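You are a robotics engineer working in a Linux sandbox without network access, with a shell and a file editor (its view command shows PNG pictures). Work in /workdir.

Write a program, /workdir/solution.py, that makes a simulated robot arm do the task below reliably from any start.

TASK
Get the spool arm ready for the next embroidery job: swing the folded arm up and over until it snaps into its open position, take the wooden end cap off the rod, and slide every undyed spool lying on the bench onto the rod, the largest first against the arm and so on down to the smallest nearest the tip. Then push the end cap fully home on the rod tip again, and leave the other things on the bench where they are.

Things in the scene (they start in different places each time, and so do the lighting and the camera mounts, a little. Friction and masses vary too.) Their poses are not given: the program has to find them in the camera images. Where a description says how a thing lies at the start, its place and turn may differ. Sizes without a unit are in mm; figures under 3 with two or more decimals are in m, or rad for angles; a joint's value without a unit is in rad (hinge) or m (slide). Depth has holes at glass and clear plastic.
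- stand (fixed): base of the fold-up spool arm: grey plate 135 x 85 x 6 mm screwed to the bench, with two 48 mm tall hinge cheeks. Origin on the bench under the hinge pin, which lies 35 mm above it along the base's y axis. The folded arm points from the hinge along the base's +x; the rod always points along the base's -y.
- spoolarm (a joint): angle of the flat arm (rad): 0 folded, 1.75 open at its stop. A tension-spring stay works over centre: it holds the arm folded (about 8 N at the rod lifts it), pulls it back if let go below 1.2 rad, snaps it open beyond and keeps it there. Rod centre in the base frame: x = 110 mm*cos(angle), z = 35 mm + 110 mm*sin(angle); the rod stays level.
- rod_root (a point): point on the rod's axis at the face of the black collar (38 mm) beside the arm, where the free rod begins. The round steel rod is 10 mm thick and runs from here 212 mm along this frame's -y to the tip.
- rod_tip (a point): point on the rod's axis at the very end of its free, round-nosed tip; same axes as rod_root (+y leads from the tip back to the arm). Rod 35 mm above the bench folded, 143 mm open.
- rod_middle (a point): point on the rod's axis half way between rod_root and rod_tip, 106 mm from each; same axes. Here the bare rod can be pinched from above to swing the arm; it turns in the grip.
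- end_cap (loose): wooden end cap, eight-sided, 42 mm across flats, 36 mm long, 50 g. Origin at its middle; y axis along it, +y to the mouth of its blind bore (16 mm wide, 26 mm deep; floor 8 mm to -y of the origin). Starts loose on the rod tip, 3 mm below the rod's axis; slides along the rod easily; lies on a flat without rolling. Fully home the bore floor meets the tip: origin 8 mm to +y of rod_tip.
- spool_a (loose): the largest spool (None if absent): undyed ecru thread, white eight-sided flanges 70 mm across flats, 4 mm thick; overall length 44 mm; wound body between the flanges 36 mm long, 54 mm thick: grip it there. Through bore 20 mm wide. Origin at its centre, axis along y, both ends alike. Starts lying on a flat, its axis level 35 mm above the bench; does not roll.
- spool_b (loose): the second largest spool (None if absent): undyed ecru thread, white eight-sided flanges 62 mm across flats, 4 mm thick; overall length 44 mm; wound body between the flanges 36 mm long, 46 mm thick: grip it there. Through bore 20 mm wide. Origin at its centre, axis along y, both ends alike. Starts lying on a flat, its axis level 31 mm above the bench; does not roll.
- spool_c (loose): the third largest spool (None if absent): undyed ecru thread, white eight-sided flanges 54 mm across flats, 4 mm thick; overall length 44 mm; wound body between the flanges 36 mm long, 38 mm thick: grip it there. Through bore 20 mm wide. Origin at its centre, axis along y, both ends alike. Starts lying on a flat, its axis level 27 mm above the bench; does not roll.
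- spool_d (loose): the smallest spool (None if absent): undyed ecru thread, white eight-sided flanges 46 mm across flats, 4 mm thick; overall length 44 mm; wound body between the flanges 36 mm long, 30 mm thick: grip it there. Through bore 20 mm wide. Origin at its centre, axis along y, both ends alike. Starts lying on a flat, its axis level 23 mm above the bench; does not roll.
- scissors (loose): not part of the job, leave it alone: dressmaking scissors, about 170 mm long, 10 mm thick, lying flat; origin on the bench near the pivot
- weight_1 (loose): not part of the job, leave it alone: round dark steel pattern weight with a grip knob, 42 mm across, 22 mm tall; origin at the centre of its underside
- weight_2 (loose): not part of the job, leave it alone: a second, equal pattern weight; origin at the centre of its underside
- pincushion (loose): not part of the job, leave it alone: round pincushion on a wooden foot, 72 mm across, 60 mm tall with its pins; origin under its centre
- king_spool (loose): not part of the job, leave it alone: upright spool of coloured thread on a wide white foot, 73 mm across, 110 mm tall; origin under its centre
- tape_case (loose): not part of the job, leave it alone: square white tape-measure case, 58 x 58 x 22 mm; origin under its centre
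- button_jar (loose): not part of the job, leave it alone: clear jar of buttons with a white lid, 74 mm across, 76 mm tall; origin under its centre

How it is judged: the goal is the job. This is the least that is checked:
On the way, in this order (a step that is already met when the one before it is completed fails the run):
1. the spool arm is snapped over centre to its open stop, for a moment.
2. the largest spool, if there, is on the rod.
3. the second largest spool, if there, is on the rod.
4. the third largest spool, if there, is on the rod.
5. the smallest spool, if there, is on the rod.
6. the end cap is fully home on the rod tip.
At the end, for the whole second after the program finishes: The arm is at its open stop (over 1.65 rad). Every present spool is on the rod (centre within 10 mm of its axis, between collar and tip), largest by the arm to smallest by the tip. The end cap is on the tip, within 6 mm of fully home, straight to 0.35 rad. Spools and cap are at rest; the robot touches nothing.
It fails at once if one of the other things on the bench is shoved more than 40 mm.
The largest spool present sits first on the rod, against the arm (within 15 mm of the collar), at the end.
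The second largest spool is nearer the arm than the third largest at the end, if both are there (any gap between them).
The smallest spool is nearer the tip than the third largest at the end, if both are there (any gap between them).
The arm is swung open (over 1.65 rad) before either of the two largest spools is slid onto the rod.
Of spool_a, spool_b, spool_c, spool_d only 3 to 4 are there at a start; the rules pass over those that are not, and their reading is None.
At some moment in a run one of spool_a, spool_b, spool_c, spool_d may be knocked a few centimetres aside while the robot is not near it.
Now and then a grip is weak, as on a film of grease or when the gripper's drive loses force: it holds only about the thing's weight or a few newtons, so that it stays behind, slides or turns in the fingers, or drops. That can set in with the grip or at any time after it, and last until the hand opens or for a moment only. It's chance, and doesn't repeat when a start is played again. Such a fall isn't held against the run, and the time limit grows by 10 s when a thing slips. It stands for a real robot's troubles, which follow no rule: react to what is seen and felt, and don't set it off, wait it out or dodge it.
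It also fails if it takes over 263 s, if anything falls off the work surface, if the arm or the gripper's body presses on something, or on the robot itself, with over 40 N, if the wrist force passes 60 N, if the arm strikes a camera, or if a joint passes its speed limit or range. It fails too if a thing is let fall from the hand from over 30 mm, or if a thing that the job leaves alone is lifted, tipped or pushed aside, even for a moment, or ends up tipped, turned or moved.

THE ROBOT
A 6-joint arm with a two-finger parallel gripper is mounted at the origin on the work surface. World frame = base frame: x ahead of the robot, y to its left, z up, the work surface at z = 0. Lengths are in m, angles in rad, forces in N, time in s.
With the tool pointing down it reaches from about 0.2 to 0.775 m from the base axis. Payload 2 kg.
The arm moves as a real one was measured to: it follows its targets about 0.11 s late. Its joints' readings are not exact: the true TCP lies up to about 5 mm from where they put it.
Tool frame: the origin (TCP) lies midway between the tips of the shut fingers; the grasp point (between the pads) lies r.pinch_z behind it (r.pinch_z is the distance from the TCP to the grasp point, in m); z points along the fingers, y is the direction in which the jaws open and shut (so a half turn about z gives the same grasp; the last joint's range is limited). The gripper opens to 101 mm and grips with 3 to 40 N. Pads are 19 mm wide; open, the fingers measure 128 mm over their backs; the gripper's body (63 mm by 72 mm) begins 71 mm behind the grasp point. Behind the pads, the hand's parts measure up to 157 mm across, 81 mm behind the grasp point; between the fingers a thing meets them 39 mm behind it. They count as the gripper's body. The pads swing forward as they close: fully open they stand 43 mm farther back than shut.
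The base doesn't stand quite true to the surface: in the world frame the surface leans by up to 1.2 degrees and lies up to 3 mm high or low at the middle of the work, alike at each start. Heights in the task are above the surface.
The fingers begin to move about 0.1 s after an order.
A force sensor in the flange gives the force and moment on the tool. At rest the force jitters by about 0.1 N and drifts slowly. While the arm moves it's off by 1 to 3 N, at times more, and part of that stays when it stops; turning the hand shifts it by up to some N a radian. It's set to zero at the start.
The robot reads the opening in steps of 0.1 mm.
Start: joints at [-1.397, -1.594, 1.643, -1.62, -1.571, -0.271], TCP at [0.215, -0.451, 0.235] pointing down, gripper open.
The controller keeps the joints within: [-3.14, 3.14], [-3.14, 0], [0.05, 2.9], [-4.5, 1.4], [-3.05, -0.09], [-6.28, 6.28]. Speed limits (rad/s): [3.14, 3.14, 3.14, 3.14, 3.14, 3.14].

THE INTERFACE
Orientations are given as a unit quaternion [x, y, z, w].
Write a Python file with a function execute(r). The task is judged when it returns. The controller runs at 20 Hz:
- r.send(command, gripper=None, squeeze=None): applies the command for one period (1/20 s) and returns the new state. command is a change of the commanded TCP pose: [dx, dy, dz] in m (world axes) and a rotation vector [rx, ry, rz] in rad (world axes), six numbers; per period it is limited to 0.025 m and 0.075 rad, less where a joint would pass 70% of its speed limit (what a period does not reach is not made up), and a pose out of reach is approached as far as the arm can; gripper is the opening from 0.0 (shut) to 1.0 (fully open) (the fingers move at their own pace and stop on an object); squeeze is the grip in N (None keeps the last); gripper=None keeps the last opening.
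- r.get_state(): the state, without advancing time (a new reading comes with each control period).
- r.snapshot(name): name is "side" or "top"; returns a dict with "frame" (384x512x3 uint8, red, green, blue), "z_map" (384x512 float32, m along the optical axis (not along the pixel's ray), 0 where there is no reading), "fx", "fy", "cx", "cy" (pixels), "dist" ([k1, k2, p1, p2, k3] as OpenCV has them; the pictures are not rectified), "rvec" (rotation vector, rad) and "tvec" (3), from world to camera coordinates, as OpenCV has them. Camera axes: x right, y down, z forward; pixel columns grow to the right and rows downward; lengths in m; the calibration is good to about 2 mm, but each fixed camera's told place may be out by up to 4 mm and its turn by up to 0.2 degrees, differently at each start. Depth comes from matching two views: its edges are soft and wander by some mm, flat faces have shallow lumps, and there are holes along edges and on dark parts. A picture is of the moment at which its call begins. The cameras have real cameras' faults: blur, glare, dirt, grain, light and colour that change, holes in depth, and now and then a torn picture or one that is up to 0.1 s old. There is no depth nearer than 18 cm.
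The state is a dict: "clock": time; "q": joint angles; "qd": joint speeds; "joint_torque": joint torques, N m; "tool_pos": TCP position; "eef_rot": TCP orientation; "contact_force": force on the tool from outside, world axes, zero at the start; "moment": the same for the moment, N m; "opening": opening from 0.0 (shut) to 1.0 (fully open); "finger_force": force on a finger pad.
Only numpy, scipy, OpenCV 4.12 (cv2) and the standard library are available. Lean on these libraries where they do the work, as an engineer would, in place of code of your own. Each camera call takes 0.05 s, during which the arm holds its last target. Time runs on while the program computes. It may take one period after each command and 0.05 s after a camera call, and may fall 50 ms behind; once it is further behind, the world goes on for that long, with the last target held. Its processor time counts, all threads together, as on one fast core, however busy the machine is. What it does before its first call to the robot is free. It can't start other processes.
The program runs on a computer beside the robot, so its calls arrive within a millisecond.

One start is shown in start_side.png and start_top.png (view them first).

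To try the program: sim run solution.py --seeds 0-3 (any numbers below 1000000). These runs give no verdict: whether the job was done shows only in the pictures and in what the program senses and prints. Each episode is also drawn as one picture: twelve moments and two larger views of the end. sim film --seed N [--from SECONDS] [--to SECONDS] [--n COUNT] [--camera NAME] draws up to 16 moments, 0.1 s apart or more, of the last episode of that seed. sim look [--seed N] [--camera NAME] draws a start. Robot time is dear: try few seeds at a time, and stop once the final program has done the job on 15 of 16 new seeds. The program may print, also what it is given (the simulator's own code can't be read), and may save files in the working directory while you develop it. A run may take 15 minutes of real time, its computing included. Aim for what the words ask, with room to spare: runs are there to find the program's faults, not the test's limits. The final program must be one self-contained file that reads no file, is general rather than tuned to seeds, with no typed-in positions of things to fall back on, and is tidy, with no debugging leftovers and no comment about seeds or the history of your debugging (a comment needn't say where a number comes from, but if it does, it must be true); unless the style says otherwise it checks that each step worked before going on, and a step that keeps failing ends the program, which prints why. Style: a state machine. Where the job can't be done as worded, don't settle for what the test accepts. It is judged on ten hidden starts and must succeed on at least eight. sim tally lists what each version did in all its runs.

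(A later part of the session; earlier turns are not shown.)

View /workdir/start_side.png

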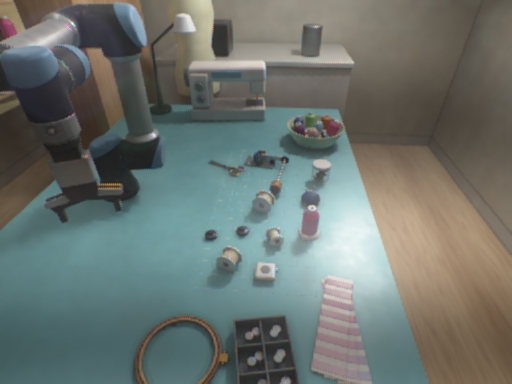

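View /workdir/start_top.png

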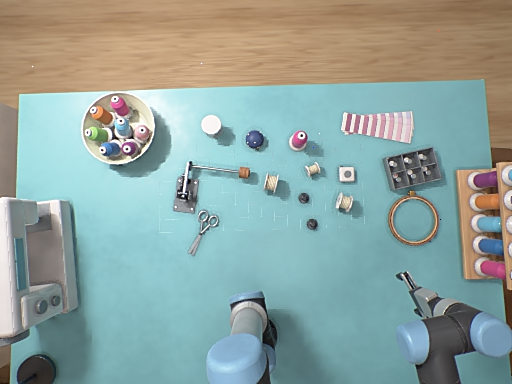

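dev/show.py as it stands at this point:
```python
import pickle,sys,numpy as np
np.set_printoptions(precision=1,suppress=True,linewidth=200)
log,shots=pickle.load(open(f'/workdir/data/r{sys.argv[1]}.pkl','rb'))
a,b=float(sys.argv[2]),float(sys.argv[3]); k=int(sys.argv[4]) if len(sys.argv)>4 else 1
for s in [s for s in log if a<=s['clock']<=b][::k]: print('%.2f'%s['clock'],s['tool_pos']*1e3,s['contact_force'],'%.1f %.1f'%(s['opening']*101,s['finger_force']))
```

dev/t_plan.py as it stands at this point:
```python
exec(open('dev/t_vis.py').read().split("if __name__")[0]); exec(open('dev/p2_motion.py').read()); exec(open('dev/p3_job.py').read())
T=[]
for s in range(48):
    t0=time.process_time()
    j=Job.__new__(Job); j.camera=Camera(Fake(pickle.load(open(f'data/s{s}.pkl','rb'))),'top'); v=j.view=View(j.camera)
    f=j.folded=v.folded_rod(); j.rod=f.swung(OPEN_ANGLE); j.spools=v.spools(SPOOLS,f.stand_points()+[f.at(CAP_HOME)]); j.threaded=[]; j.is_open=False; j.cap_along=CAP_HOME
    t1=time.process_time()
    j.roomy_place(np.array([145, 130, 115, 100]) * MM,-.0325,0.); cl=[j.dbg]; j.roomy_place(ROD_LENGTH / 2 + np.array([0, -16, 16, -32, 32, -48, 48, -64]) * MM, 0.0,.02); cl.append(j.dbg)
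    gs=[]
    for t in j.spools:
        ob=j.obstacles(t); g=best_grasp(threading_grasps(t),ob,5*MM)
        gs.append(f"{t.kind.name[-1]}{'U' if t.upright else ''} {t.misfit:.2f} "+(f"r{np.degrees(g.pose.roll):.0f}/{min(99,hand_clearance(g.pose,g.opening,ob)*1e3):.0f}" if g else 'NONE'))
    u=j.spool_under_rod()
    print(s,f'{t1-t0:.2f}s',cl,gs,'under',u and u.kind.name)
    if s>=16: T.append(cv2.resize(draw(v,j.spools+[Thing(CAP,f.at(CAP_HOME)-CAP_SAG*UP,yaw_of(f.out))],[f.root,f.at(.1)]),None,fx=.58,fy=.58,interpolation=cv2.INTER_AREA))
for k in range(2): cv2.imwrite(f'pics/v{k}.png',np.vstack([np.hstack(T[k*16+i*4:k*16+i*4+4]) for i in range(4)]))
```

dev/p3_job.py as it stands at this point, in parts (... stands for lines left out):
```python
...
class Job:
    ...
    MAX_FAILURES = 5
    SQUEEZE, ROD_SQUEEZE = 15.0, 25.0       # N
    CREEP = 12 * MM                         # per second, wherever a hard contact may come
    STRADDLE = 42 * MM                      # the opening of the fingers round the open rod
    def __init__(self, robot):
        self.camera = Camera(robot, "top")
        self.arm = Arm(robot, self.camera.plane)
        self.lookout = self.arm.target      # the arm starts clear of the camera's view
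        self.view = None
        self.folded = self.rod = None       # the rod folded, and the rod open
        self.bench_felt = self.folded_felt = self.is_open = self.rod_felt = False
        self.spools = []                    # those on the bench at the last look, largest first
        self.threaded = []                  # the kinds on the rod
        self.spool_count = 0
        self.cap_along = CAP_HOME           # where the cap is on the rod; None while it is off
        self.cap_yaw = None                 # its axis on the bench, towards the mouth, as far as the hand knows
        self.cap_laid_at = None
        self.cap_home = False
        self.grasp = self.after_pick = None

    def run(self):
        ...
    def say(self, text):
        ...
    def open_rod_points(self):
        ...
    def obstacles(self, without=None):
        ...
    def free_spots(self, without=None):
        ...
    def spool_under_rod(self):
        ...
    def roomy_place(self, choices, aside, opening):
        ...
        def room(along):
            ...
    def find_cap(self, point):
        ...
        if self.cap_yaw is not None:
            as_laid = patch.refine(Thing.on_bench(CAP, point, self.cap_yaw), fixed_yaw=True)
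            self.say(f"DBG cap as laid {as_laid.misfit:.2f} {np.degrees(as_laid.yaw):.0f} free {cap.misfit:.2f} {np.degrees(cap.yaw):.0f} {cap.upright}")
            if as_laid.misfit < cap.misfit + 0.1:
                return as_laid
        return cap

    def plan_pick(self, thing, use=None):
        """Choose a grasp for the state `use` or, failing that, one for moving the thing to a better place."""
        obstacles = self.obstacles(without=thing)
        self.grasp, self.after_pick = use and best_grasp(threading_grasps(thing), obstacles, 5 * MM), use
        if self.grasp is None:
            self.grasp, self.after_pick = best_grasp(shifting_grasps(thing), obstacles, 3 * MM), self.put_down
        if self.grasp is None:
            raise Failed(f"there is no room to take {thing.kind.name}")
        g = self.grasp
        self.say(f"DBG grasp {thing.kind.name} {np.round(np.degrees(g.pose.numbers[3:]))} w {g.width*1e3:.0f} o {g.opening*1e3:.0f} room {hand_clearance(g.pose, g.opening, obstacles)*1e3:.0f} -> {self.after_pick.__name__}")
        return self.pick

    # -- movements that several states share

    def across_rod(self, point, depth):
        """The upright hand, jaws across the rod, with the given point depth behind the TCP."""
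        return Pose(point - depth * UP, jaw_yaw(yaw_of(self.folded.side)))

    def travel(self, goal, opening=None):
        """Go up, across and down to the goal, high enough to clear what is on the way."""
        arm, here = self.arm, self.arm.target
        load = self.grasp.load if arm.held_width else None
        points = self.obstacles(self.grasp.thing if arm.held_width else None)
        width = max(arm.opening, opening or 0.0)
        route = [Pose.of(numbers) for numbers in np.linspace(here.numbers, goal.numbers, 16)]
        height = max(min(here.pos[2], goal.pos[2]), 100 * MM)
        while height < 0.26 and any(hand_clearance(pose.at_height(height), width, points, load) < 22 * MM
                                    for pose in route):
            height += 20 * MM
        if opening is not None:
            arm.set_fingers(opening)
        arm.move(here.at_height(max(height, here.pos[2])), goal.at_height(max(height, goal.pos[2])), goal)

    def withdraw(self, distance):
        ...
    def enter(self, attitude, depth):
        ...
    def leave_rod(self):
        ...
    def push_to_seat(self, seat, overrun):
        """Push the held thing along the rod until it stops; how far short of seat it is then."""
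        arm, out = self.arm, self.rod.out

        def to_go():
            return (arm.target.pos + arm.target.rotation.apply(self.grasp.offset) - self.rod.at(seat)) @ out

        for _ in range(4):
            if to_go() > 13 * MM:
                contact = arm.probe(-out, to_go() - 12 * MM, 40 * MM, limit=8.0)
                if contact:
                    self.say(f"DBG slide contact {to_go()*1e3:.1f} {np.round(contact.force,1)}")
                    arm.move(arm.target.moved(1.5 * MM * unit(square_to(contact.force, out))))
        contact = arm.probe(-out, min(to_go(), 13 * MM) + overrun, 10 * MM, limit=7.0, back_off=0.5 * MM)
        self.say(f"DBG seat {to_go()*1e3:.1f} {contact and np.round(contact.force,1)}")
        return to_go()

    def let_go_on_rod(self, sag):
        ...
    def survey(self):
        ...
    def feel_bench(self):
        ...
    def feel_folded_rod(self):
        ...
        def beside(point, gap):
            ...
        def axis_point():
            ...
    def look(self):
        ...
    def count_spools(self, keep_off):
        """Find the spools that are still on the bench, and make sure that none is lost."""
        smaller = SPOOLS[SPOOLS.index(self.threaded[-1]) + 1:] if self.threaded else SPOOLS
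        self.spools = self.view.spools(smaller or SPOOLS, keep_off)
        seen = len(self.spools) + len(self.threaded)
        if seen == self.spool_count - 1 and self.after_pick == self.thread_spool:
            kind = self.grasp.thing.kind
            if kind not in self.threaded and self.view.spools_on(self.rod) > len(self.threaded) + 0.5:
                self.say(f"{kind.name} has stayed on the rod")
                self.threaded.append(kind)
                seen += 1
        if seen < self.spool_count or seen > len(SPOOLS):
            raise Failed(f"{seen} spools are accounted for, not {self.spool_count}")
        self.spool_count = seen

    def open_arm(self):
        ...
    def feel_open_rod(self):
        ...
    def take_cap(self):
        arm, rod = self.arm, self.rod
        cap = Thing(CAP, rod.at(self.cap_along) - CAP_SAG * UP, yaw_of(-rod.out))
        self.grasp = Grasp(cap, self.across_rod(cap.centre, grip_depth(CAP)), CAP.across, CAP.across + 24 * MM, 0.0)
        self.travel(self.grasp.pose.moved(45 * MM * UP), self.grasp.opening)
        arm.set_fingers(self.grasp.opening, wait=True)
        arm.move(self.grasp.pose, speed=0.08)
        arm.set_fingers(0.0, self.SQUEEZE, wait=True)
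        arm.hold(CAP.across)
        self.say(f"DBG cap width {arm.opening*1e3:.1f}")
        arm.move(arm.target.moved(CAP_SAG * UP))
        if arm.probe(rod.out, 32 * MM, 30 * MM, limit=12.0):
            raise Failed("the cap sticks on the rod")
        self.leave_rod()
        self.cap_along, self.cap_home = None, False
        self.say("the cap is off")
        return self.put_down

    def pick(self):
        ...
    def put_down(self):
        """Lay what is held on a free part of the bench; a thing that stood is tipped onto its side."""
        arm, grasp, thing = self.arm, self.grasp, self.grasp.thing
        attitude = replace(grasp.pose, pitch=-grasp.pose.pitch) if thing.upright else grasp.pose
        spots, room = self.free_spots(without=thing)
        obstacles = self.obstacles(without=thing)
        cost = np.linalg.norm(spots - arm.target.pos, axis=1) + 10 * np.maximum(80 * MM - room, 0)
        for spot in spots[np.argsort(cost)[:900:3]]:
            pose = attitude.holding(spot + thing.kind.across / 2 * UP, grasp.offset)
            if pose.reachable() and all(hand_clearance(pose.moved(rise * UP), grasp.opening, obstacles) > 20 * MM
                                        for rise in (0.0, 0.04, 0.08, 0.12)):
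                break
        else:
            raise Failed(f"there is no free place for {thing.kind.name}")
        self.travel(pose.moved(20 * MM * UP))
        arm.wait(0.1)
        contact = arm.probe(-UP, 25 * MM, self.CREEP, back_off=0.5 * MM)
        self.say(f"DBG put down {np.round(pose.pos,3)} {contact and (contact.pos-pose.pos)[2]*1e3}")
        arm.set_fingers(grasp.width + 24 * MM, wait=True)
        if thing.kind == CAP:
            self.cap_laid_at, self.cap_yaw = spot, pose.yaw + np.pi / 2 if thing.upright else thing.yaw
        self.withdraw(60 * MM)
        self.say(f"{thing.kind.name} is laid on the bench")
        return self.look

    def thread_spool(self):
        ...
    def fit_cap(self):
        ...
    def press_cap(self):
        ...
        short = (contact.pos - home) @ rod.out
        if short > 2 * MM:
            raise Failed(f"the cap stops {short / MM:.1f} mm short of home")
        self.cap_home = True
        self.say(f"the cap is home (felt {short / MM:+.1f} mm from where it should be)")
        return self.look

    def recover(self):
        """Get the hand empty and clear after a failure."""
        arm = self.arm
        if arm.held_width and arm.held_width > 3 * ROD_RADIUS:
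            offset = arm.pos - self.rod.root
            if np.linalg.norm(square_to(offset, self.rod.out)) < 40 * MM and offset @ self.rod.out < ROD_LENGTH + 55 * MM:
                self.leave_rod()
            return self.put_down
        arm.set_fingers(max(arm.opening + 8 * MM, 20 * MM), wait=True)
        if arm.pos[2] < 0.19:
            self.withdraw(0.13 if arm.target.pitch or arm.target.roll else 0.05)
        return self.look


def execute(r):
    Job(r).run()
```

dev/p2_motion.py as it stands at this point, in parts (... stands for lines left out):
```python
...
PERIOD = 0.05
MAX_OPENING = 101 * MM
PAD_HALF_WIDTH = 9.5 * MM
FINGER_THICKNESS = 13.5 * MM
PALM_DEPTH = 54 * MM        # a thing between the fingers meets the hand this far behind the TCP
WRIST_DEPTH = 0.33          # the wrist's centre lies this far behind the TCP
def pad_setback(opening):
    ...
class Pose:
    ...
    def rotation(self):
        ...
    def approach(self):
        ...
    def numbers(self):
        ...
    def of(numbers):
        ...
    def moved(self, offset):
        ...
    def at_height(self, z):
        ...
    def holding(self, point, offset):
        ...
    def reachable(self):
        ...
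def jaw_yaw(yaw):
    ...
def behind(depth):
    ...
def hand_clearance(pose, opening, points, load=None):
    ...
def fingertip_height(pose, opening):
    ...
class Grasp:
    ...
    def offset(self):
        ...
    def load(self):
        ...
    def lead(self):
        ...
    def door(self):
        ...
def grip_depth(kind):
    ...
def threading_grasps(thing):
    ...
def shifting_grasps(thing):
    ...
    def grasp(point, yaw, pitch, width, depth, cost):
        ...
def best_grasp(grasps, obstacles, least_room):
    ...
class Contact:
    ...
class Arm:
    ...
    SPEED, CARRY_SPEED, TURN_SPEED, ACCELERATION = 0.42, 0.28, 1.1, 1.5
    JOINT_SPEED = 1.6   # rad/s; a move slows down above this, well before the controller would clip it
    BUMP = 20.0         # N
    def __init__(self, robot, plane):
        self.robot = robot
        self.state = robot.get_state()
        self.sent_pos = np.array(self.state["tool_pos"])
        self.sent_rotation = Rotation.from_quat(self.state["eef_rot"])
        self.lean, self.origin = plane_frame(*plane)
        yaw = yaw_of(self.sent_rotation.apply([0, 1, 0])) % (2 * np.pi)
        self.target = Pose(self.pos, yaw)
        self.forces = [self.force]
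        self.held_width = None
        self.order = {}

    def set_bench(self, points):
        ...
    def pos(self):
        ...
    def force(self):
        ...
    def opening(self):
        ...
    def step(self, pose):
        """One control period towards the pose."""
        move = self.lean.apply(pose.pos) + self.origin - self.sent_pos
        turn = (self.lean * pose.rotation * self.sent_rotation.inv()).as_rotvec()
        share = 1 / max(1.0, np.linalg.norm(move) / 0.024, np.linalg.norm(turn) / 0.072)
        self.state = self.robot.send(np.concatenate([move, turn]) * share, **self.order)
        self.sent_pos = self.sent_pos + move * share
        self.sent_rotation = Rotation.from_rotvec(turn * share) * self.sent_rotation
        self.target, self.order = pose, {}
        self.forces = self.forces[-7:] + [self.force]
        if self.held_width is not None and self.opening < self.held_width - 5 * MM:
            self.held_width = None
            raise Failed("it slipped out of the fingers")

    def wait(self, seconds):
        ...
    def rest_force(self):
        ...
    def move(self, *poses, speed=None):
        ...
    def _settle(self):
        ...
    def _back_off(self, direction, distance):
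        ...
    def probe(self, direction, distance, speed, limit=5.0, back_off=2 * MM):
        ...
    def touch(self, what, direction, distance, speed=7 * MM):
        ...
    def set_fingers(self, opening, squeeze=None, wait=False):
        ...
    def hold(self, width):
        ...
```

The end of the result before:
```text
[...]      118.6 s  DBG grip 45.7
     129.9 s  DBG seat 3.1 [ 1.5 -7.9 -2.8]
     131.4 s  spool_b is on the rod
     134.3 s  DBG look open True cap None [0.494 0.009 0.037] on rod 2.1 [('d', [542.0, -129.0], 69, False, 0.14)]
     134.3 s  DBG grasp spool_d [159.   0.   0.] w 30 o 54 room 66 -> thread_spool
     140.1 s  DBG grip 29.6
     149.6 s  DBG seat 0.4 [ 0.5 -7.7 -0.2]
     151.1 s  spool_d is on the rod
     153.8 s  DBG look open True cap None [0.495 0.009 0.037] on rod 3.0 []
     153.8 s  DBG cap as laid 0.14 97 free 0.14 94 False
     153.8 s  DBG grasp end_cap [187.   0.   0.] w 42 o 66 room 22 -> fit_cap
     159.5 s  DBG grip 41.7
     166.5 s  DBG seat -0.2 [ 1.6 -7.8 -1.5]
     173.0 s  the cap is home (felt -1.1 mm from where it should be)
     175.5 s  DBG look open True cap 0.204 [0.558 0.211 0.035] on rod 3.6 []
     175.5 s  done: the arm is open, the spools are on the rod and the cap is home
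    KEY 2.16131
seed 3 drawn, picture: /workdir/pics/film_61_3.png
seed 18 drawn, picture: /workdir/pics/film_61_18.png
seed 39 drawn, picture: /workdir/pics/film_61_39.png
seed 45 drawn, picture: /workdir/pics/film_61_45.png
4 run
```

```bash
cd /workdir; python3 dev/show.py 39 20.8 24.6; sim film --seed 39 --from 21.5 --to 24.5 --n 8 --camera side
```

```text
20.80 [642.5 247.3  24.7] [ 0.6 -0.7  0.5] -0.0 0.0
20.85 [642.5 247.8  24.7] [-0.2 -0.1  0.3] -0.0 0.0
20.90 [642.6 248.2  24.8] [ 0.2 -0.5  0.2] -0.0 0.0
20.95 [642.6 248.7  24.8] [ 0.1 -0.2 -0. ] -0.0 0.0
21.00 [642.6 249.1  24.7] [ 0.5  0.1 -0.2] -0.0 0.0
21.05 [642.6 249.6  24.8] [ 0.3 -0.1 -0.2] -0.0 0.0
21.10 [642.7 250.   24.8] [ 0.4  0.6 -0.3] -0.0 0.0
21.15 [642.7 250.5  24.8] [ 0.4  0.2 -0.1] -0.0 0.0
21.20 [642.8 250.9  24.8] [ 0.4  0.4 -0.2] -0.0 0.0
21.25 [642.8 251.4  24.8] [ 0.2  0.1 -0.4] -0.0 0.0
21.30 [642.8 251.8  24.8] [-0.  -0.5 -0.4] -0.0 0.0
21.35 [642.8 252.3  24.8] [ 0.1 -0.7 -0. ] -0.0 0.0
21.40 [642.9 252.7  24.8] [-0.  -0.5 -0.4] -0.0 0.0
21.45 [642.9 253.2  24.8] [-0.2 -0.8  0.2] -0.0 0.0
21.50 [642.9 253.6  24.8] [ 0.1 -0.8  0.6] -0.0 0.0
21.55 [643.  254.1  24.8] [ 0.5 -0.6  0.4] -0.0 0.0
21.60 [643.  254.5  24.8] [ 0.6 -0.1  0.5] -0.0 0.0
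21.65 [643.1 255.   24.8] [ 0.5 -0.4  0.4] -0.0 0.0
21.70 [643.1 255.4  24.8] [ 0.7 -0.6  0.2] -0.0 0.0
21.75 [643.1 255.9  24.8] [ 0.7 -0.6 -0.1] -0.0 0.0
21.80 [643.2 256.3  24.8] [ 0.8 -0.9  0.2] -0.0 0.0
21.85 [643.2 256.6  24.8] [ 0.1 -4.   0.8] -0.0 1.6
21.90 [643.2 256.7  24.8] [-1.1 -6.7  1.9] -0.0 2.9
21.95 [643.3 256.6  24.8] [-1.7 -7.2  2. ] -0.0 3.3
22.00 [643.2 256.2  24.9] [ 0.3 -0.7 -0.3] -0.0 0.0
22.05 [643.2 255.4  24.8] [ 0.1 -0.2 -0.3] -0.0 0.0
22.10 [643.1 254.9  24.8] [ 0.6 -0.1 -0.5] -0.0 0.0
22.15 [643.1 254.7  24.8] [0.9 0.  0. ] -0.0 0.0
22.20 [643.1 254.7  24.8] [0.4 0.3 0.2] -0.0 0.0
22.25 [643.  254.   24.8] [ 0.2  0.3 -0. ] -0.0 0.0
22.30 [642.8 252.1  24.7] [1.1 0.5 0.7] -0.0 0.0
22.35 [642.6 249.1  24.7] [ 1.1 -0.9 -0.6] -0.0 0.0
22.40 [642.4 246.1  24.7] [ 1.3 -0.4  0.3] -0.0 0.0
22.45 [642.3 244.   24.7] [ 0.5 -0.2 -0.2] -0.0 0.0
22.50 [642.2 243.2  24.7] [ 0.9  0.6 -0.1] -0.0 0.0
22.55 [642.2 242.8  24.7] [0.6 0.1 0.1] -0.0 0.0
22.60 [642.2 242.7  24.7] [ 0.9  0.5 -0.3] -0.0 0.0
22.65 [642.1 242.7  25.4] [ 0.7  0.3 -0.8] -0.0 0.0
22.70 [641.8 242.6  27.7] [-4.1  1.3 -4.6] 4.9 3.2
22.75 [639.8 242.7  31.1] [-18.1   1.5 -12.1] 10.8 9.3
22.80 [637.6 243.   35.7] [-33.7   0.2  -7.1] 15.8 16.2
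22.85 [635.8 243.2  34.5] [-25.9  -1.7  -8. ] 18.5 12.1
22.90 [634.5 243.3  30.1] [-7.9  1.1 -7.4] 19.6 3.7
22.95 [634.6 243.4  28.7] [-11.8  -1.8   9.7] 19.7 6.3
23.00 [634.6 243.4  28.7] [-12.5  -2.2  10. ] 19.7 6.4
23.05 [634.7 243.4  28.7] [-12.8  -1.8  10.1] 19.7 6.4
23.10 [634.7 243.4  28.7] [-12.6  -1.9   9.8] 19.7 6.4
23.15 [633.5 243.5  28.3] [-32.9  -2.2  17.9] 24.3 17.3
23.20 [632.3 243.7  27.9] [-35.4  -2.6  19.1] 26.7 18.0
23.25 [632.2 243.7  27.9] [-34.4  -2.6  18.6] 26.8 17.7
23.30 [632.2 243.7  27.9] [-34.3  -2.5  18.3] 26.8 17.7
23.35 [632.2 243.7  28. ] [-33.9  -2.2  16.7] 26.8 17.4
23.40 [631.8 243.7  28.2] [-25.5  -0.4   6. ] 26.9 13.8
23.45 [630.2 243.8  28.4] [-1.6  0.7 -2. ] 27.4 1.2
23.50 [629.1 243.7  29.2] [ 0.6 -0.2  0.3] 27.7 0.0
23.55 [628.2 243.8  29.5] [ 1.  -0.1 -0.2] 27.7 0.0
23.60 [627.7 243.7  29.5] [ 0.7  0.5 -0.4] 27.7 0.0
23.65 [627.5 243.7  29.5] [ 0.8 -0.2 -0.4] 27.7 0.0
23.70 [627.4 243.7  29.5] [ 0.9  0.3 -0.2] 27.7 0.0
23.75 [627.4 243.7  29.5] [ 1.   0.2 -0. ] 32.8 0.1
23.80 [626.6 243.8  29. ] [-5.8  0.3  1.3] 35.3 3.3
23.85 [626.6 243.8  29. ] [-5.8  0.2 -0.1] 35.5 3.2
23.90 [626.5 243.8  29. ] [-5.9  0.2  0.1] 35.5 3.2
23.95 [626.5 243.8  29.1] [-5.7  0.3 -0.8] 35.5 3.0
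24.00 [626.4 243.8  29.6] [-3.5  0.2 -4.6] 35.5 1.8
24.05 [626.6 243.6  32. ] [ 1.1  0.1 -2. ] 35.6 0.0
24.10 [627.  243.5  36.7] [ 0.6 -0.2 -2. ] 35.6 0.0
24.15 [627.1 243.5  43.1] [ 1.   0.1 -1.7] 35.6 0.0
24.20 [627.2 243.4  50.6] [ 0.9 -0.5 -0.7] 35.6 0.0
24.25 [627.3 243.3  58.6] [ 1.3 -0.6 -0. ] 35.6 0.0
24.30 [627.3 243.3  66. ] [-0.2 -0.5  1.1] 35.6 0.0
24.35 [627.4 243.3  72.3] [ 1.1 -1.   0.4] 35.6 0.0
24.40 [627.5 243.2  76.5] [ 0.1 -0.5  0.6] 35.6 0.0
24.45 [627.4 243.2  78.5] [ 0.1  0.1 -0. ] 35.6 0.0
24.50 [627.3 243.2  79.2] [-0.3 -0.4 -0.8] 35.6 0.0
24.55 [627.2 243.1  79.4] [-0.1 -0.3 -0.8] 35.6 0.0
24.60 [627.1 243.1  79.5] [ 0.1 -0.  -1. ] 35.6 0.0
picture: /workdir/pics/part_1_39.png
```

```bash
cd /workdir; python3 - <<'E'
exec(open('dev/ed.py').read())
s=open('dev/p3_job.py').read()
s=sub(s,'''        if opening is not None:
            arm.set_fingers(opening)
        arm.move(here.at_height(max(height, here.pos[2])), goal.at_height(max(height, goal.pos[2])), goal)
''','''        raised = here.at_height(max(height, here.pos[2]))
        if opening is not None and abs(opening - arm.opening) > MM:
            arm.move(raised)
            arm.set_fingers(opening)
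        arm.move(raised, goal.at_height(max(height, goal.pos[2])), goal)
        if opening is not None and abs(opening - arm.opening) > MM:
            arm.set_fingers(opening, wait=True)
''')
s=sub(s,'''high enough to clear what is on the way."""''','''high enough to clear what is on the way.

        The fingers go to the given opening only once they are up.
        """''')
s=sub(s,"        arm.set_fingers(self.grasp.opening, wait=True)\n        arm.move(self.grasp.pose, speed=0.08)","        arm.move(self.grasp.pose, speed=0.08)")
s=between(s,"    def plan_pick","        g = self.grasp",'''    def plan_pick(self, thing, use=None):
        """Choose a grasp for the state `use`; failing that, one for moving the thing, or a neighbour, aside."""
        self.grasp = use and best_grasp(threading_grasps(thing), self.obstacles(without=thing), 5 * MM)
        self.after_pick = use if self.grasp else self.put_down
        neighbours = [spool for spool in self.spools
                      if spool is not thing and level_distance(spool.centre, thing.centre) < 0.11]
        for other in [thing, *neighbours]:
            if self.grasp is None and self.shifts[other.kind] < self.MAX_FAILURES:
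                self.grasp = best_grasp(shifting_grasps(other), self.obstacles(without=other), 3 * MM)
                self.shifts[other.kind] += 1
        if self.grasp is None:
            raise Failed(f"there is no room to take {thing.kind.name}")
''')
s=sub(s,"hand_clearance(g.pose, g.opening, obstacles)","hand_clearance(g.pose, g.opening, self.obstacles(g.thing))")
s=sub(s,"        self.grasp = self.after_pick = None\n","        self.grasp = self.after_pick = None\n        self.shifts = Counter()             # how often each kind was to be moved aside\n")
s=sub(s,"if seen == self.spool_count - 1 and self.after_pick == self.thread_spool:","if seen == self.spool_count - 1 and self.grasp and self.after_pick == self.thread_spool:")
s=sub(s,"len(self.threaded) + 0.5:","len(self.threaded) + 0.7:")
s=sub(s,"np.maximum(80 * MM - room, 0)","np.maximum(90 * MM - room, 0)")
s=sub(s,"pose.moved(20 * MM * UP))\n        arm.wait(0.1)\n        contact = arm.probe(-UP, 25 * MM","pose.moved(22 * MM * UP))\n        arm.wait(0.1)\n        contact = arm.probe(-UP, 27 * MM")
s=between(s,"    def recover","\n\ndef execute",'''    def recover(self):
        """Get the hand empty and clear after a failure. What it still holds aloft is laid down, not dropped."""
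        arm = self.arm
        arm.wait(0.4)
        is_gripping = arm.is_closing and arm.opening > 3 * MM
        is_aloft = self.grasp is not None and arm.pos[2] > min(self.grasp.pose.pos[2] + 12 * MM, 0.1)
        if is_gripping and is_aloft and arm.opening > 3 * ROD_RADIUS:
            arm.held_width = arm.opening
            offset = arm.pos - self.rod.root
            in_line = np.linalg.norm(square_to(offset, self.rod.out)) < 40 * MM
            if in_line and offset @ self.rod.out < ROD_LENGTH + 55 * MM:
                self.leave_rod()
            return self.put_down
        if is_gripping:
            arm.set_fingers(arm.opening + 12 * MM, wait=True)
        if arm.pos[2] < 0.19:
            self.withdraw(0.13 if arm.target.pitch or arm.target.roll else 0.05)
        return self.look
''')
s=sub(s,"        arm.probe(-UP, 27","        arm.probe(-UP, 27") if False else s
open('dev/p3_job.py','w').write(s)
s=open('dev/p2_motion.py').read()
s=sub(s,"        self.held_width = None\n        self.order = {}\n","        self.held_width = None\n        self.is_closing = False\n        self.order = {}\n")
s=sub(s,'''        self.held_width = None
        self.order = {"gripper"''','''        self.held_width, self.is_closing = None, opening == 0
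        self.order = {"gripper"''')
open('dev/p2_motion.py','w').write(s)
E
cat > dev/make.py <<'E'
import re
s=''.join(open(f'/workdir/dev/{n}.py').read() for n in ('p0_head','p1_vision','p2_motion','p3_job'))
s=''.join(l for l in s.splitlines(True) if 'DBG' not in l and 'self.dbg' not in l and l.strip()!='g = self.grasp')
s=s.replace("contact = arm.probe(-UP, 27","arm.probe(-UP, 27").replace("contact = arm.probe(-out, min(to_go()","arm.probe(-out, min(to_go()")
open('/workdir/solution.py','w').write(s)
E
python3 dev/make.py; awk 'length>120{print FILENAME": "FNR}' solution.py; sed -n '/the job$/,$p' solution.py; sim run solution.py --seeds 100-103; sim tally
```

```text
# ---------------------------------------------------------------------------------- the job

class Job:
    """The state machine. Each state is a method that checks its work and returns the next state.

    survey -> feel_bench -> feel_folded_rod -> look, which sees what is left to do:
        open_arm -> feel_open_rod -> take_cap -> put_down -> look
        pick -> thread_spool -> look
        pick -> put_down -> look          (for a thing that cannot be taken properly where it is)
        pick -> fit_cap -> press_cap -> look
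    A state that fails leads through `recover` to `look`; one that keeps failing ends the job.
    """
    MAX_FAILURES = 5
    SQUEEZE, ROD_SQUEEZE = 15.0, 25.0       # N
    CREEP = 12 * MM                         # per second, wherever a hard contact may come
    STRADDLE = 42 * MM                      # the opening of the fingers round the open rod

    def __init__(self, robot):
        self.camera = Camera(robot, "top")
        self.arm = Arm(robot, self.camera.plane)
        self.lookout = self.arm.target      # the arm starts clear of the camera's view
        self.view = None
        self.folded = self.rod = None       # the rod folded, and the rod open
        self.bench_felt = self.folded_felt = self.is_open = self.rod_felt = False
        self.spools = []                    # those on the bench at the last look, largest first
        self.threaded = []                  # the kinds on the rod
        self.spool_count = 0
        self.cap_along = CAP_HOME           # where the cap is on the rod; None while it is off
        self.cap_yaw = None                 # its axis on the bench, towards the mouth, as far as the hand knows
        self.cap_laid_at = None
        self.cap_home = False
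        self.grasp = self.after_pick = None
        self.shifts = Counter()             # how often each kind was to be moved aside

    def run(self):
        state, failures = self.survey, Counter()
        while state is not None:
            try:
                state = state()
            except Failed as failure:
                self.say(f"{state.__name__} failed: {failure}")
                step = state.__name__, len(self.threaded)
                failures[step] += 1
                if failures[step] >= self.MAX_FAILURES:
                    self.say(f"giving up, as {state.__name__} keeps failing")
                    return
                state = self.survey if self.folded is None else self.recover

    def say(self, text):
        print(f"{self.arm.state['clock']:6.1f} s  {text}")

    # -- planning

    def open_rod_points(self):
        """Points on the open rod, its collar and what it carries."""
        radii = [kind.across / 2 for kind in self.threaded] + [ROD_RADIUS] * 5
        rings = [(along, radii[int(along / SPOOLS[0].length)]) for along in np.arange(0, ROD_LENGTH + MM, 4 * MM)]
        rings += [(along, 20 * MM) for along in (-20 * MM, -10 * MM, 0.0)]
        if self.is_open and self.cap_along is not None:
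            rings += [(self.cap_along + along, 25 * MM) for along in (-CAP.length / 2, 0.0, CAP.length / 2)]
        spokes = [np.cos(turn) * self.rod.side + np.sin(turn) * UP for turn in np.arange(8) * np.pi / 4]
        return np.array([self.rod.at(along) + radius * spoke for along, radius in rings for spoke in spokes])

    def obstacles(self, without=None):
        """What the last look showed. The open rod is too thin for depth: its model takes its place."""
        points = self.view.obstacles(without)
        if not self.is_open:
            return points
        to_root, sight = self.rod.root - self.camera.origin, points - self.camera.origin
        at_rod = sight * (to_root[2] / sight[:, 2:]) - to_root
        along = at_rod @ self.rod.out
        on_rod = (np.abs(at_rod @ self.rod.side) < 14 * MM) & (along > 0) & (along < ROD_LENGTH + 12 * MM)
        return np.vstack([points[~on_rod], self.open_rod_points()])

    def free_spots(self, without=None):
        """Places on the bench within easy reach, each with its distance from the nearest thing.

        Spools count as nearer than they are, since they may have been knocked since the last look.
        """
        grid = np.stack(np.meshgrid(np.arange(0.26, 0.68, 0.01), np.arange(-0.4, 0.3, 0.01), 0.0), -1).reshape(-1, 3)
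        grid = grid[(np.linalg.norm(grid, axis=1) > 0.31) & (np.linalg.norm(grid, axis=1) < 0.68)]
        points = np.vstack([self.obstacles(without), self.open_rod_points()])
        room = cKDTree(points[:, :2]).query(grid[:, :2])[0]
        for spool in self.spools:
            if spool is not without:
                room = np.minimum(room, level_distance(grid, spool.centre) - 65 * MM)
        return grid, room

    def spool_under_rod(self):
        """A spool that the open rod would keep the hand from, if there is one."""
        rod = self.open_rod_points()
        return next((spool for spool in self.spools if not best_grasp(threading_grasps(spool), rod, 10 * MM)), None)

    def roomy_place(self, choices, aside, opening):
        """The first of these distances along the folded rod at which the hand, that far aside, has room."""
        rod, points = self.folded, self.view.obstacles()
        offset = points - rod.root
        is_rod = np.abs(offset @ rod.side) < np.where(offset @ rod.out > CAP_HOME - 25 * MM, 28 * MM, 14 * MM)
        points = points[~is_rod & (offset @ rod.out > 10 * MM) & (points[:, 2] > 15 * MM)]

        def room(along):
            return hand_clearance(self.across_rod(rod.at(along) + aside * rod.side, 18 * MM), opening, points)

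        best = max(choices, key=lambda along: min(room(along), 18 * MM))
        if room(best) < 4 * MM:
            raise Failed("there is no room for the hand at the folded rod")
        return best

    def find_cap(self, point):
        """The cap on the bench. Its outline hardly shows its axis, so the way it was laid counts too."""
        patch = Patch(self.view, point)
        cap = patch.match_on_bench([CAP], point)[0]
        if self.cap_yaw is not None:
            as_laid = patch.refine(Thing.on_bench(CAP, point, self.cap_yaw), fixed_yaw=True)
            if as_laid.misfit < cap.misfit + 0.1:
                return as_laid
        return cap

    def plan_pick(self, thing, use=None):
        """Choose a grasp for the state `use`; failing that, one for moving the thing, or a neighbour, aside."""
        self.grasp = use and best_grasp(threading_grasps(thing), self.obstacles(without=thing), 5 * MM)
        self.after_pick = use if self.grasp else self.put_down
        neighbours = [spool for spool in self.spools
                      if spool is not thing and level_distance(spool.centre, thing.centre) < 0.11]
        for other in [thing, *neighbours]:
            if self.grasp is None and self.shifts[other.kind] < self.MAX_FAILURES:
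                self.grasp = best_grasp(shifting_grasps(other), self.obstacles(without=other), 3 * MM)
                self.shifts[other.kind] += 1
        if self.grasp is None:
            raise Failed(f"there is no room to take {thing.kind.name}")
        return self.pick

    # -- movements that several states share

    def across_rod(self, point, depth):
        """The upright hand, jaws across the rod, with the given point depth behind the TCP."""
        return Pose(point - depth * UP, jaw_yaw(yaw_of(self.folded.side)))

    def travel(self, goal, opening=None):
        """Go up, across and down to the goal, high enough to clear what is on the way.

        The fingers go to the given opening only once they are up.
        """
        arm, here = self.arm, self.arm.target
        load = self.grasp.load if arm.held_width else None
        points = self.obstacles(self.grasp.thing if arm.held_width else None)
        width = max(arm.opening, opening or 0.0)
        route = [Pose.of(numbers) for numbers in np.linspace(here.numbers, goal.numbers, 16)]
        height = max(min(here.pos[2], goal.pos[2]), 100 * MM)
        while height < 0.26 and any(hand_clearance(pose.at_height(height), width, points, load) < 22 * MM
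                                    for pose in route):
            height += 20 * MM
        raised = here.at_height(max(height, here.pos[2]))
        if opening is not None and abs(opening - arm.opening) > MM:
            arm.move(raised)
            arm.set_fingers(opening)
        arm.move(raised, goal.at_height(max(height, goal.pos[2])), goal)
        if opening is not None and abs(opening - arm.opening) > MM:
            arm.set_fingers(opening, wait=True)

    def withdraw(self, distance):
        self.arm.move(self.arm.target.moved(-distance * self.arm.target.approach))

    def enter(self, attitude, depth):
        """Bring the held thing before the rod's tip and feed it depth onto the rod. True if that worked.

        A rim that meets the round tip is led in by the sideways force. If the tip meets the flat
        face, the thing has most likely sunk in the fingers, so it is first tried higher up.
        """
        arm, out, gap = self.arm, self.rod.out, 8 * MM
        start = attitude.holding(self.rod.at(ROD_LENGTH + self.grasp.thing.kind.length / 2 + gap), self.grasp.offset)
        self.travel(start.moved(30 * MM * out))
        arm.move(start, speed=0.06)
        lifts = [5 * MM, 10 * MM, -5 * MM]
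        for _ in range(8):
            contact = arm.probe(-out, gap + depth + (arm.target.pos - start.pos) @ out, self.CREEP, limit=6.0)
            if contact is None:
                return True
            sideways = square_to(contact.force, out)
            if np.linalg.norm(sideways) > 0.45 * np.linalg.norm(contact.force):
                arm.move(arm.target.moved(2 * MM * unit(sideways)))
            elif lifts:
                arm.move(arm.target.moved(3 * MM * out))
                arm.move(arm.target.at_height(start.pos[2] + lifts.pop(0)))
            else:
                break
        self.leave_rod()
        return False

    def leave_rod(self):
        """Draw the held thing back along the rod's line until it is well clear of the tip."""
        along = (self.arm.target.pos - self.rod.root) @ self.rod.out
        self.arm.move(self.arm.target.moved((ROD_LENGTH + 60 * MM - along) * self.rod.out), speed=0.05)

    def push_to_seat(self, seat, overrun):
        """Push the held thing along the rod until it stops; how far short of seat it is then."""
        arm, out = self.arm, self.rod.out

        def to_go():
            return (arm.target.pos + arm.target.rotation.apply(self.grasp.offset) - self.rod.at(seat)) @ out

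        for _ in range(4):
            if to_go() > 13 * MM:
                contact = arm.probe(-out, to_go() - 12 * MM, 40 * MM, limit=8.0)
                if contact:
                    arm.move(arm.target.moved(1.5 * MM * unit(square_to(contact.force, out))))
        arm.probe(-out, min(to_go(), 13 * MM) + overrun, 10 * MM, limit=7.0, back_off=0.5 * MM)
        return to_go()

    def let_go_on_rod(self, sag):
        self.arm.probe(-UP, sag - MM, self.CREEP, limit=4.0, back_off=0.5 * MM)
        self.arm.set_fingers(self.grasp.width + 22 * MM, wait=True)
        self.withdraw(65 * MM)

    # -- states

    def survey(self):
        self.view = View(self.camera)
        folded = self.view.folded_rod()
        self.spools = self.view.spools(SPOOLS, [folded.at(CAP_HOME), *folded.stand_points()])
        self.spool_count = len(self.spools)
        if self.spool_count < 3:
            raise Failed(f"only {self.spool_count} spools are to be seen")
        self.folded, self.rod = folded, folded.swung(OPEN_ANGLE)
        self.say("found " + ", ".join(spool.kind.name for spool in self.spools))
        return self.feel_bench

    def feel_bench(self):
        """Touch the bench at three free places round the spools, and lay the bench frame through them."""
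        spots, room = self.free_spots()
        middle = np.mean([spool.centre for spool in self.spools], axis=0)
        touched, height, margin = [], 0.0, 11 * MM
        for wish in ([-0.13, -0.1, 0], [0.13, -0.03, 0], [-0.06, 0.22, 0]):
            cost = np.linalg.norm(spots - middle - wish, axis=1) + 8 * np.maximum(50 * MM - room, 0)
            for point in touched:
                cost += np.linalg.norm(spots - point, axis=1) < 0.15
            if len(touched) == 2:
                cost += np.abs((spots - touched[0]) @ unit(np.cross(UP, touched[1] - touched[0]))) < 0.12
            self.travel(Pose(spots[np.argmin(cost)] + (height + margin) * UP, np.pi), opening=0.0)
            touched.append(self.arm.touch("the bench", -UP, 2 * margin + 5 * MM))
            height, margin = touched[-1][2], 6 * MM
        self.arm.set_bench(np.array(touched))
        self.bench_felt = True
        return self.feel_folded_rod

    def feel_folded_rod(self):
        """Touch the rod at both ends from the hinge's side, then the collar, and correct the camera by that."""
        arm, seen = self.arm, self.folded
        depth, to_axis = 11 * MM, FINGER_THICKNESS + ROD_RADIUS

        def beside(point, gap):
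            return self.across_rod(point - (to_axis + gap) * seen.side, depth)

        def axis_point():
            return (arm.touch("the rod", seen.side, 32 * MM) + to_axis * seen.side) * [1, 1, 0] + HINGE_HEIGHT * UP

        far = self.roomy_place(np.array([145, 130, 115, 100]) * MM, -to_axis - 14 * MM, 0.0)
        self.travel(beside(seen.at(far), 14 * MM).moved(20 * MM * UP), opening=0.0)
        if arm.probe(-UP, 20 * MM, 15 * MM):
            raise Failed("the fingers came down on the rod")
        far_point = axis_point()
        arm.move(beside(far_point - (far - 32 * MM) * seen.out, 7 * MM), speed=0.15)
        near_point = axis_point()
        out = unit(far_point - near_point)
        arm.move(beside(near_point - 8 * MM * out, 2 * MM))
        collar = arm.touch("the collar", -out, 30 * MM, 9 * MM)
        felt = Rod(near_point + ((collar - near_point) @ out - PAD_HALF_WIDTH) * out, out)
        shift = felt.at(CAP_HOME) - seen.at(CAP_HOME)
        self.camera.shift(shift)
        self.view.points += shift
        self.spools = [replace(spool, centre=spool.centre + shift) for spool in self.spools]
        self.folded, self.rod, self.folded_felt = felt, felt.swung(OPEN_ANGLE), True
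        arm.move(arm.target.moved(12 * MM * out))
        return self.open_arm if self.spool_under_rod() is None else self.look

    def look(self):
        """Look at the bench, check the work so far and decide what comes next."""
        self.travel(self.lookout, opening=50 * MM)
        self.view = View(self.camera)
        if not self.folded_felt:
            return self.feel_folded_rod if self.bench_felt else self.feel_bench
        self.is_open = self.view.shows_open(self.rod)
        self.cap_along = self.view.cap_along(self.rod) if self.is_open else CAP_HOME
        cap_is_on = self.cap_along is not None
        keep_off = self.folded.stand_points()
        if not cap_is_on:
            cap_point = self.view.cap_point(self.cap_laid_at, keep_off)
            keep_off.append(cap_point)
        elif not self.is_open:
            keep_off.append(self.folded.at(CAP_HOME))
        self.count_spools(keep_off)
        if not self.is_open:
            if self.threaded:
                raise Failed("the arm is no longer open")
            blocked = self.spool_under_rod()
            return self.open_arm if blocked is None else self.plan_pick(blocked)
        if not self.rod_felt:
            return self.feel_open_rod
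        if self.spools:
            return self.take_cap if cap_is_on else self.plan_pick(self.spools[0], self.thread_spool)
        if not cap_is_on:
            return self.plan_pick(self.find_cap(cap_point), self.fit_cap)
        if not self.cap_home:
            return self.press_cap
        if self.view.spools_on(self.rod) < len(self.threaded):
            raise Failed("the rod looks emptier than it should")
        self.say("done: the arm is open, the spools are on the rod and the cap is home")
        return None

    def count_spools(self, keep_off):
        """Find the spools that are still on the bench, and make sure that none is lost."""
        smaller = SPOOLS[SPOOLS.index(self.threaded[-1]) + 1:] if self.threaded else SPOOLS
        self.spools = self.view.spools(smaller or SPOOLS, keep_off)
        seen = len(self.spools) + len(self.threaded)
        if seen == self.spool_count - 1 and self.grasp and self.after_pick == self.thread_spool:
            kind = self.grasp.thing.kind
            if kind not in self.threaded and self.view.spools_on(self.rod) > len(self.threaded) + 0.7:
                self.say(f"{kind.name} has stayed on the rod")
                self.threaded.append(kind)
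                seen += 1
        if seen < self.spool_count or seen > len(SPOOLS):
            raise Failed(f"{seen} spools are accounted for, not {self.spool_count}")
        self.spool_count = seen

    def open_arm(self):
        """Pinch the rod and lead it round its arc, yielding along the arm, until the spring has it."""
        arm, folded = self.arm, self.folded
        opening = 20 * MM
        along = self.roomy_place(ROD_LENGTH / 2 + np.array([0, -16, 16, -32, 32, -48, 48, -64]) * MM, 0.0, opening)
        start = self.across_rod(folded.at(along), 19 * MM)
        self.travel(start.moved(32 * MM * UP), opening)
        arm.move(start, speed=0.08)
        arm.wait(0.1)
        rest = arm.rest_force()
        arm.set_fingers(0.0, self.ROD_SQUEEZE, wait=True)
        arm.hold(2 * ROD_RADIUS)
        give = 0.0
        for share in np.linspace(0, 1, 100):
            angle = (OPEN_ANGLE - 0.08) * share * share * (3 - 2 * share)
            radial = np.cos(angle) * folded.side + np.sin(angle) * UP
            if np.linalg.norm(arm.force - rest) > 35:
                raise Failed("the arm does not swing freely")
            give += np.clip(0.01 * MM * (arm.force - rest) @ radial, -0.3 * MM, 0.3 * MM)
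            arm.step(start.moved(folded.swung(angle).root - folded.root + give * radial))
        arm.set_fingers(self.STRADDLE, wait=True)
        self.is_open = True
        return self.feel_open_rod

    def feel_open_rod(self):
        """Touch the open rod near its tip from the side, which presses it to its stop, and from above."""
        arm, rod, along = self.arm, self.rod, 155 * MM
        beside = self.across_rod(rod.at(along) - 10 * MM * rod.side, pad_setback(self.STRADDLE) + 11 * MM)
        if np.linalg.norm(square_to(beside.pos - arm.target.pos, rod.out)) > 30 * MM:
            self.travel(beside.moved(35 * MM * UP), self.STRADDLE)
        arm.move(beside, speed=0.12)
        aside = (arm.touch("the rod", -rod.side, 14 * MM) - rod.root) @ rod.side + self.STRADDLE / 2 - ROD_RADIUS
        if abs(aside) > 6 * MM:
            raise Failed("the arm is not at its open stop")
        point = rod.at(along) + aside * rod.side
        arm.move(self.across_rod(point + 6 * MM * rod.side, -ROD_RADIUS - 5 * MM))
        arm.set_fingers(0.0, wait=True)
        above = (arm.touch("the top of the rod", -UP, 12 * MM) - point)[2] - ROD_RADIUS
        self.rod, self.rod_felt = Rod(rod.root + aside * rod.side + above * UP, rod.out), True
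        self.withdraw(25 * MM)
        self.say("the arm is open")
        return self.look if self.cap_along is None else self.take_cap

    def take_cap(self):
        arm, rod = self.arm, self.rod
        cap = Thing(CAP, rod.at(self.cap_along) - CAP_SAG * UP, yaw_of(-rod.out))
        self.grasp = Grasp(cap, self.across_rod(cap.centre, grip_depth(CAP)), CAP.across, CAP.across + 24 * MM, 0.0)
        self.travel(self.grasp.pose.moved(45 * MM * UP), self.grasp.opening)
        arm.move(self.grasp.pose, speed=0.08)
        arm.set_fingers(0.0, self.SQUEEZE, wait=True)
        arm.hold(CAP.across)
        arm.move(arm.target.moved(CAP_SAG * UP))
        if arm.probe(rod.out, 32 * MM, 30 * MM, limit=12.0):
            raise Failed("the cap sticks on the rod")
        self.leave_rod()
        self.cap_along, self.cap_home = None, False
        self.say("the cap is off")
        return self.put_down

    def pick(self):
        arm, grasp = self.arm, self.grasp
        approach = grasp.pose.approach
        self.travel(grasp.door, grasp.opening)
        arm.move(grasp.pose.moved(-grasp.lead * approach), speed=0.12)
        if arm.probe(approach, grasp.lead, 15 * MM):
            raise Failed(f"the hand met something on its way to {grasp.thing.kind.name}")
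        arm.set_fingers(0.0, self.SQUEEZE, wait=True)
        if grasp.thing.kind == CAP:
            by_its_ends = grasp.width == CAP.across and abs(arm.opening - CAP.length) < 2 * MM
            self.cap_yaw = grasp.pose.yaw if by_its_ends else None
        arm.hold(grasp.width)
        arm.move(arm.target.moved(6 * MM * UP), grasp.door.moved(6 * MM * UP), speed=0.12)
        return self.after_pick

    def put_down(self):
        """Lay what is held on a free part of the bench; a thing that stood is tipped onto its side."""
        arm, grasp, thing = self.arm, self.grasp, self.grasp.thing
        attitude = replace(grasp.pose, pitch=-grasp.pose.pitch) if thing.upright else grasp.pose
        spots, room = self.free_spots(without=thing)
        obstacles = self.obstacles(without=thing)
        cost = np.linalg.norm(spots - arm.target.pos, axis=1) + 10 * np.maximum(90 * MM - room, 0)
        for spot in spots[np.argsort(cost)[:900:3]]:
            pose = attitude.holding(spot + thing.kind.across / 2 * UP, grasp.offset)
            if pose.reachable() and all(hand_clearance(pose.moved(rise * UP), grasp.opening, obstacles) > 20 * MM
                                        for rise in (0.0, 0.04, 0.08, 0.12)):
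                break
        else:
            raise Failed(f"there is no free place for {thing.kind.name}")
        self.travel(pose.moved(22 * MM * UP))
        arm.wait(0.1)
        arm.probe(-UP, 27 * MM, self.CREEP, back_off=0.5 * MM)
        arm.set_fingers(grasp.width + 24 * MM, wait=True)
        if thing.kind == CAP:
            self.cap_laid_at, self.cap_yaw = spot, pose.yaw + np.pi / 2 if thing.upright else thing.yaw
        self.withdraw(60 * MM)
        self.say(f"{thing.kind.name} is laid on the bench")
        return self.look

    def thread_spool(self):
        kind = self.grasp.thing.kind
        if not self.enter(self.across_rod(self.rod.root, 0.0), kind.length / 2):
            raise Failed(f"{kind.name} does not go onto the rod")
        short = self.push_to_seat((len(self.threaded) + 0.5) * kind.length, 16 * MM)
        if short > 12 * MM:
            raise Failed(f"{kind.name} sticks {short / MM:.0f} mm before its place")
        self.let_go_on_rod(SPOOL_SAG)
        self.threaded.append(kind)
        self.say(f"{kind.name} is on the rod")
        return self.look

    def fit_cap(self):
        """Offer the cap to the rod with the end taken for its mouth and, if that is shut, with the other."""
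        yaw = self.grasp.pose.yaw + yaw_of(-self.rod.out) - self.grasp.thing.yaw
        for flip in (0.0, np.pi):
            if self.enter(Pose(self.rod.root, (yaw + flip + np.pi / 2) % (2 * np.pi) - np.pi / 2), 14 * MM):
                break
        else:
            raise Failed("the cap does not go onto the rod")
        short = self.push_to_seat(CAP_HOME, 8 * MM)
        if short > 7 * MM:
            raise Failed(f"the cap sticks {short / MM:.0f} mm before its place")
        self.let_go_on_rod(CAP_SAG)
        self.cap_along = CAP_HOME
        return self.press_cap

    def press_cap(self):
        """Push on the cap's end with the shut fingers: where they stop shows whether it is home."""
        arm, rod = self.arm, self.rod
        home = rod.at(CAP_HOME + CAP.length / 2 + PAD_HALF_WIDTH)
        self.travel(self.across_rod(home + 26 * MM * rod.out, 10 * MM), opening=0.0)
        contact = arm.probe(-rod.out, 33 * MM, 9 * MM, limit=8.0)
        arm.move(arm.target.moved(15 * MM * rod.out))
        if contact is None:
            raise Failed("the cap is not on the rod")
        short = (contact.pos - home) @ rod.out
        if short > 2 * MM:
            raise Failed(f"the cap stops {short / MM:.1f} mm short of home")
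        self.cap_home = True
        self.say(f"the cap is home (felt {short / MM:+.1f} mm from where it should be)")
        return self.look

    def recover(self):
        """Get the hand empty and clear after a failure. What it still holds aloft is laid down, not dropped."""
        arm = self.arm
        arm.wait(0.4)
        is_gripping = arm.is_closing and arm.opening > 3 * MM
        is_aloft = self.grasp is not None and arm.pos[2] > min(self.grasp.pose.pos[2] + 12 * MM, 0.1)
        if is_gripping and is_aloft and arm.opening > 3 * ROD_RADIUS:
            arm.held_width = arm.opening
            offset = arm.pos - self.rod.root
            in_line = np.linalg.norm(square_to(offset, self.rod.out)) < 40 * MM
            if in_line and offset @ self.rod.out < ROD_LENGTH + 55 * MM:
                self.leave_rod()
            return self.put_down
        if is_gripping:
            arm.set_fingers(arm.opening + 12 * MM, wait=True)
        if arm.pos[2] < 0.19:
            self.withdraw(0.13 if arm.target.pitch or arm.target.roll else 0.05)
        return self.look


def execute(r):
    Job(r).run()
seed 100: ran (161.85 s, 1.55 s of it while the program computed)
  peaks (forces smoothed over 0.04 s; joint_speed as a share of its limit): {'wrist_N': 20.58, 'joint_speed': 0.52}
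  printed:
       0.2 s  found spool_a, spool_b, spool_c, spool_d
      36.7 s  the arm is open
      42.0 s  the cap is off
      46.5 s  end_cap is laid on the bench
      70.4 s  spool_a is on the rod
      93.5 s  spool_b is on the rod
     114.3 s  spool_c is on the rod
     134.3 s  spool_d is on the rod
     156.8 s  the cap is home (felt -0.9 mm from where it should be)
     160.3 s  done: the arm is open, the spools are on the rod and the cap is home
seed 101: ran (153.16 s, 1.51 s of it while the program computed)
  peaks (forces smoothed over 0.04 s; joint_speed as a share of its limit): {'wrist_N': 16.56, 'joint_speed': 0.55}
  printed:
       0.2 s  found spool_a, spool_b, spool_c, spool_d
      34.6 s  the arm is open
      39.9 s  the cap is off
      44.8 s  end_cap is laid on the bench
      67.9 s  spool_a is on the rod
      89.3 s  spool_b is on the rod
     109.2 s  spool_c is on the rod
     127.0 s  spool_d is on the rod
     148.6 s  the cap is home (felt -1.1 mm from where it should be)
     151.6 s  done: the arm is open, the spools are on the rod and the cap is home
seed 102: ran (139.48 s, 1.03 s of it while the program computed)
  peaks (forces smoothed over 0.04 s; joint_speed as a share of its limit): {'wrist_N': 20.02, 'joint_speed': 0.53}
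  printed:
       0.2 s  found spool_a, spool_b, spool_d
      35.6 s  the arm is open
      41.0 s  the cap is off
      45.3 s  end_cap is laid on the bench
      69.2 s  spool_a is on the rod
      92.0 s  spool_b is on the rod
     113.3 s  spool_d is on the rod
     135.0 s  the cap is home (felt -1.1 mm from where it should be)
     137.9 s  done: the arm is open, the spools are on the rod and the cap is home
seed 103: ran (153.94 s, 1.39 s of it while the program computed)
  peaks (forces smoothed over 0.04 s; joint_speed as a share of its limit): {'wrist_N': 21.52, 'joint_speed': 0.5}
  printed:
       0.2 s  found spool_a, spool_b, spool_c, spool_d
      34.9 s  the arm is open
      40.2 s  the cap is off
      44.9 s  end_cap is laid on the bench
      67.2 s  spool_a is on the rod
      88.9 s  spool_b is on the rod
     109.3 s  spool_c is on the rod
     127.7 s  spool_d is on the rod
     149.6 s  the cap is home (felt -1.1 mm from where it should be)
     152.4 s  done: the arm is open, the spools are on the rod and the cap is home
seed 100 drawn, picture: /workdir/pics/film_65_100.png
seed 101 drawn, picture: /workdir/pics/film_65_101.png
seed 102 drawn, picture: /workdir/pics/film_65_102.png
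seed 103 drawn, picture: /workdir/pics/film_65_103.png
4 run
version 1, dev/grab.py: 4 runs, on seeds 0-3; peak wrist force 0 N, highest fall 0 mm, largest shift of a thing to be left alone 0 mm
version 2, dev/grab.py: 44 runs, on seeds 4-47; peak wrist force 0 N, highest fall 0 mm, largest shift of a thing to be left alone 0 mm
version 3, dev/exp1.py: 1 runs, on seeds 0; peak wrist force 54 N, highest fall 0 mm, largest shift of a thing to be left alone 0 mm
version 4, dev/build.py: 5 runs, on seeds 0,5-8; peak wrist force 23 N, highest fall 0 mm, largest shift of a thing to be left alone 0 mm
version 5, dev/build.py: 3 runs, on seeds 2,5,9; peak wrist force 20 N, highest fall 82 mm, largest shift of a thing to be left alone 96 mm
version 6, dev/build.py: 4 runs, on seeds 3,18,39,45; peak wrist force 41 N, highest fall 1 mm, largest shift of a thing to be left alone 1 mm
version 7, solution.py as it stands: 4 runs, on seeds 100-103; peak wrist force 22 N, highest fall 0 mm, largest shift of a thing to be left alone 8 mm
```

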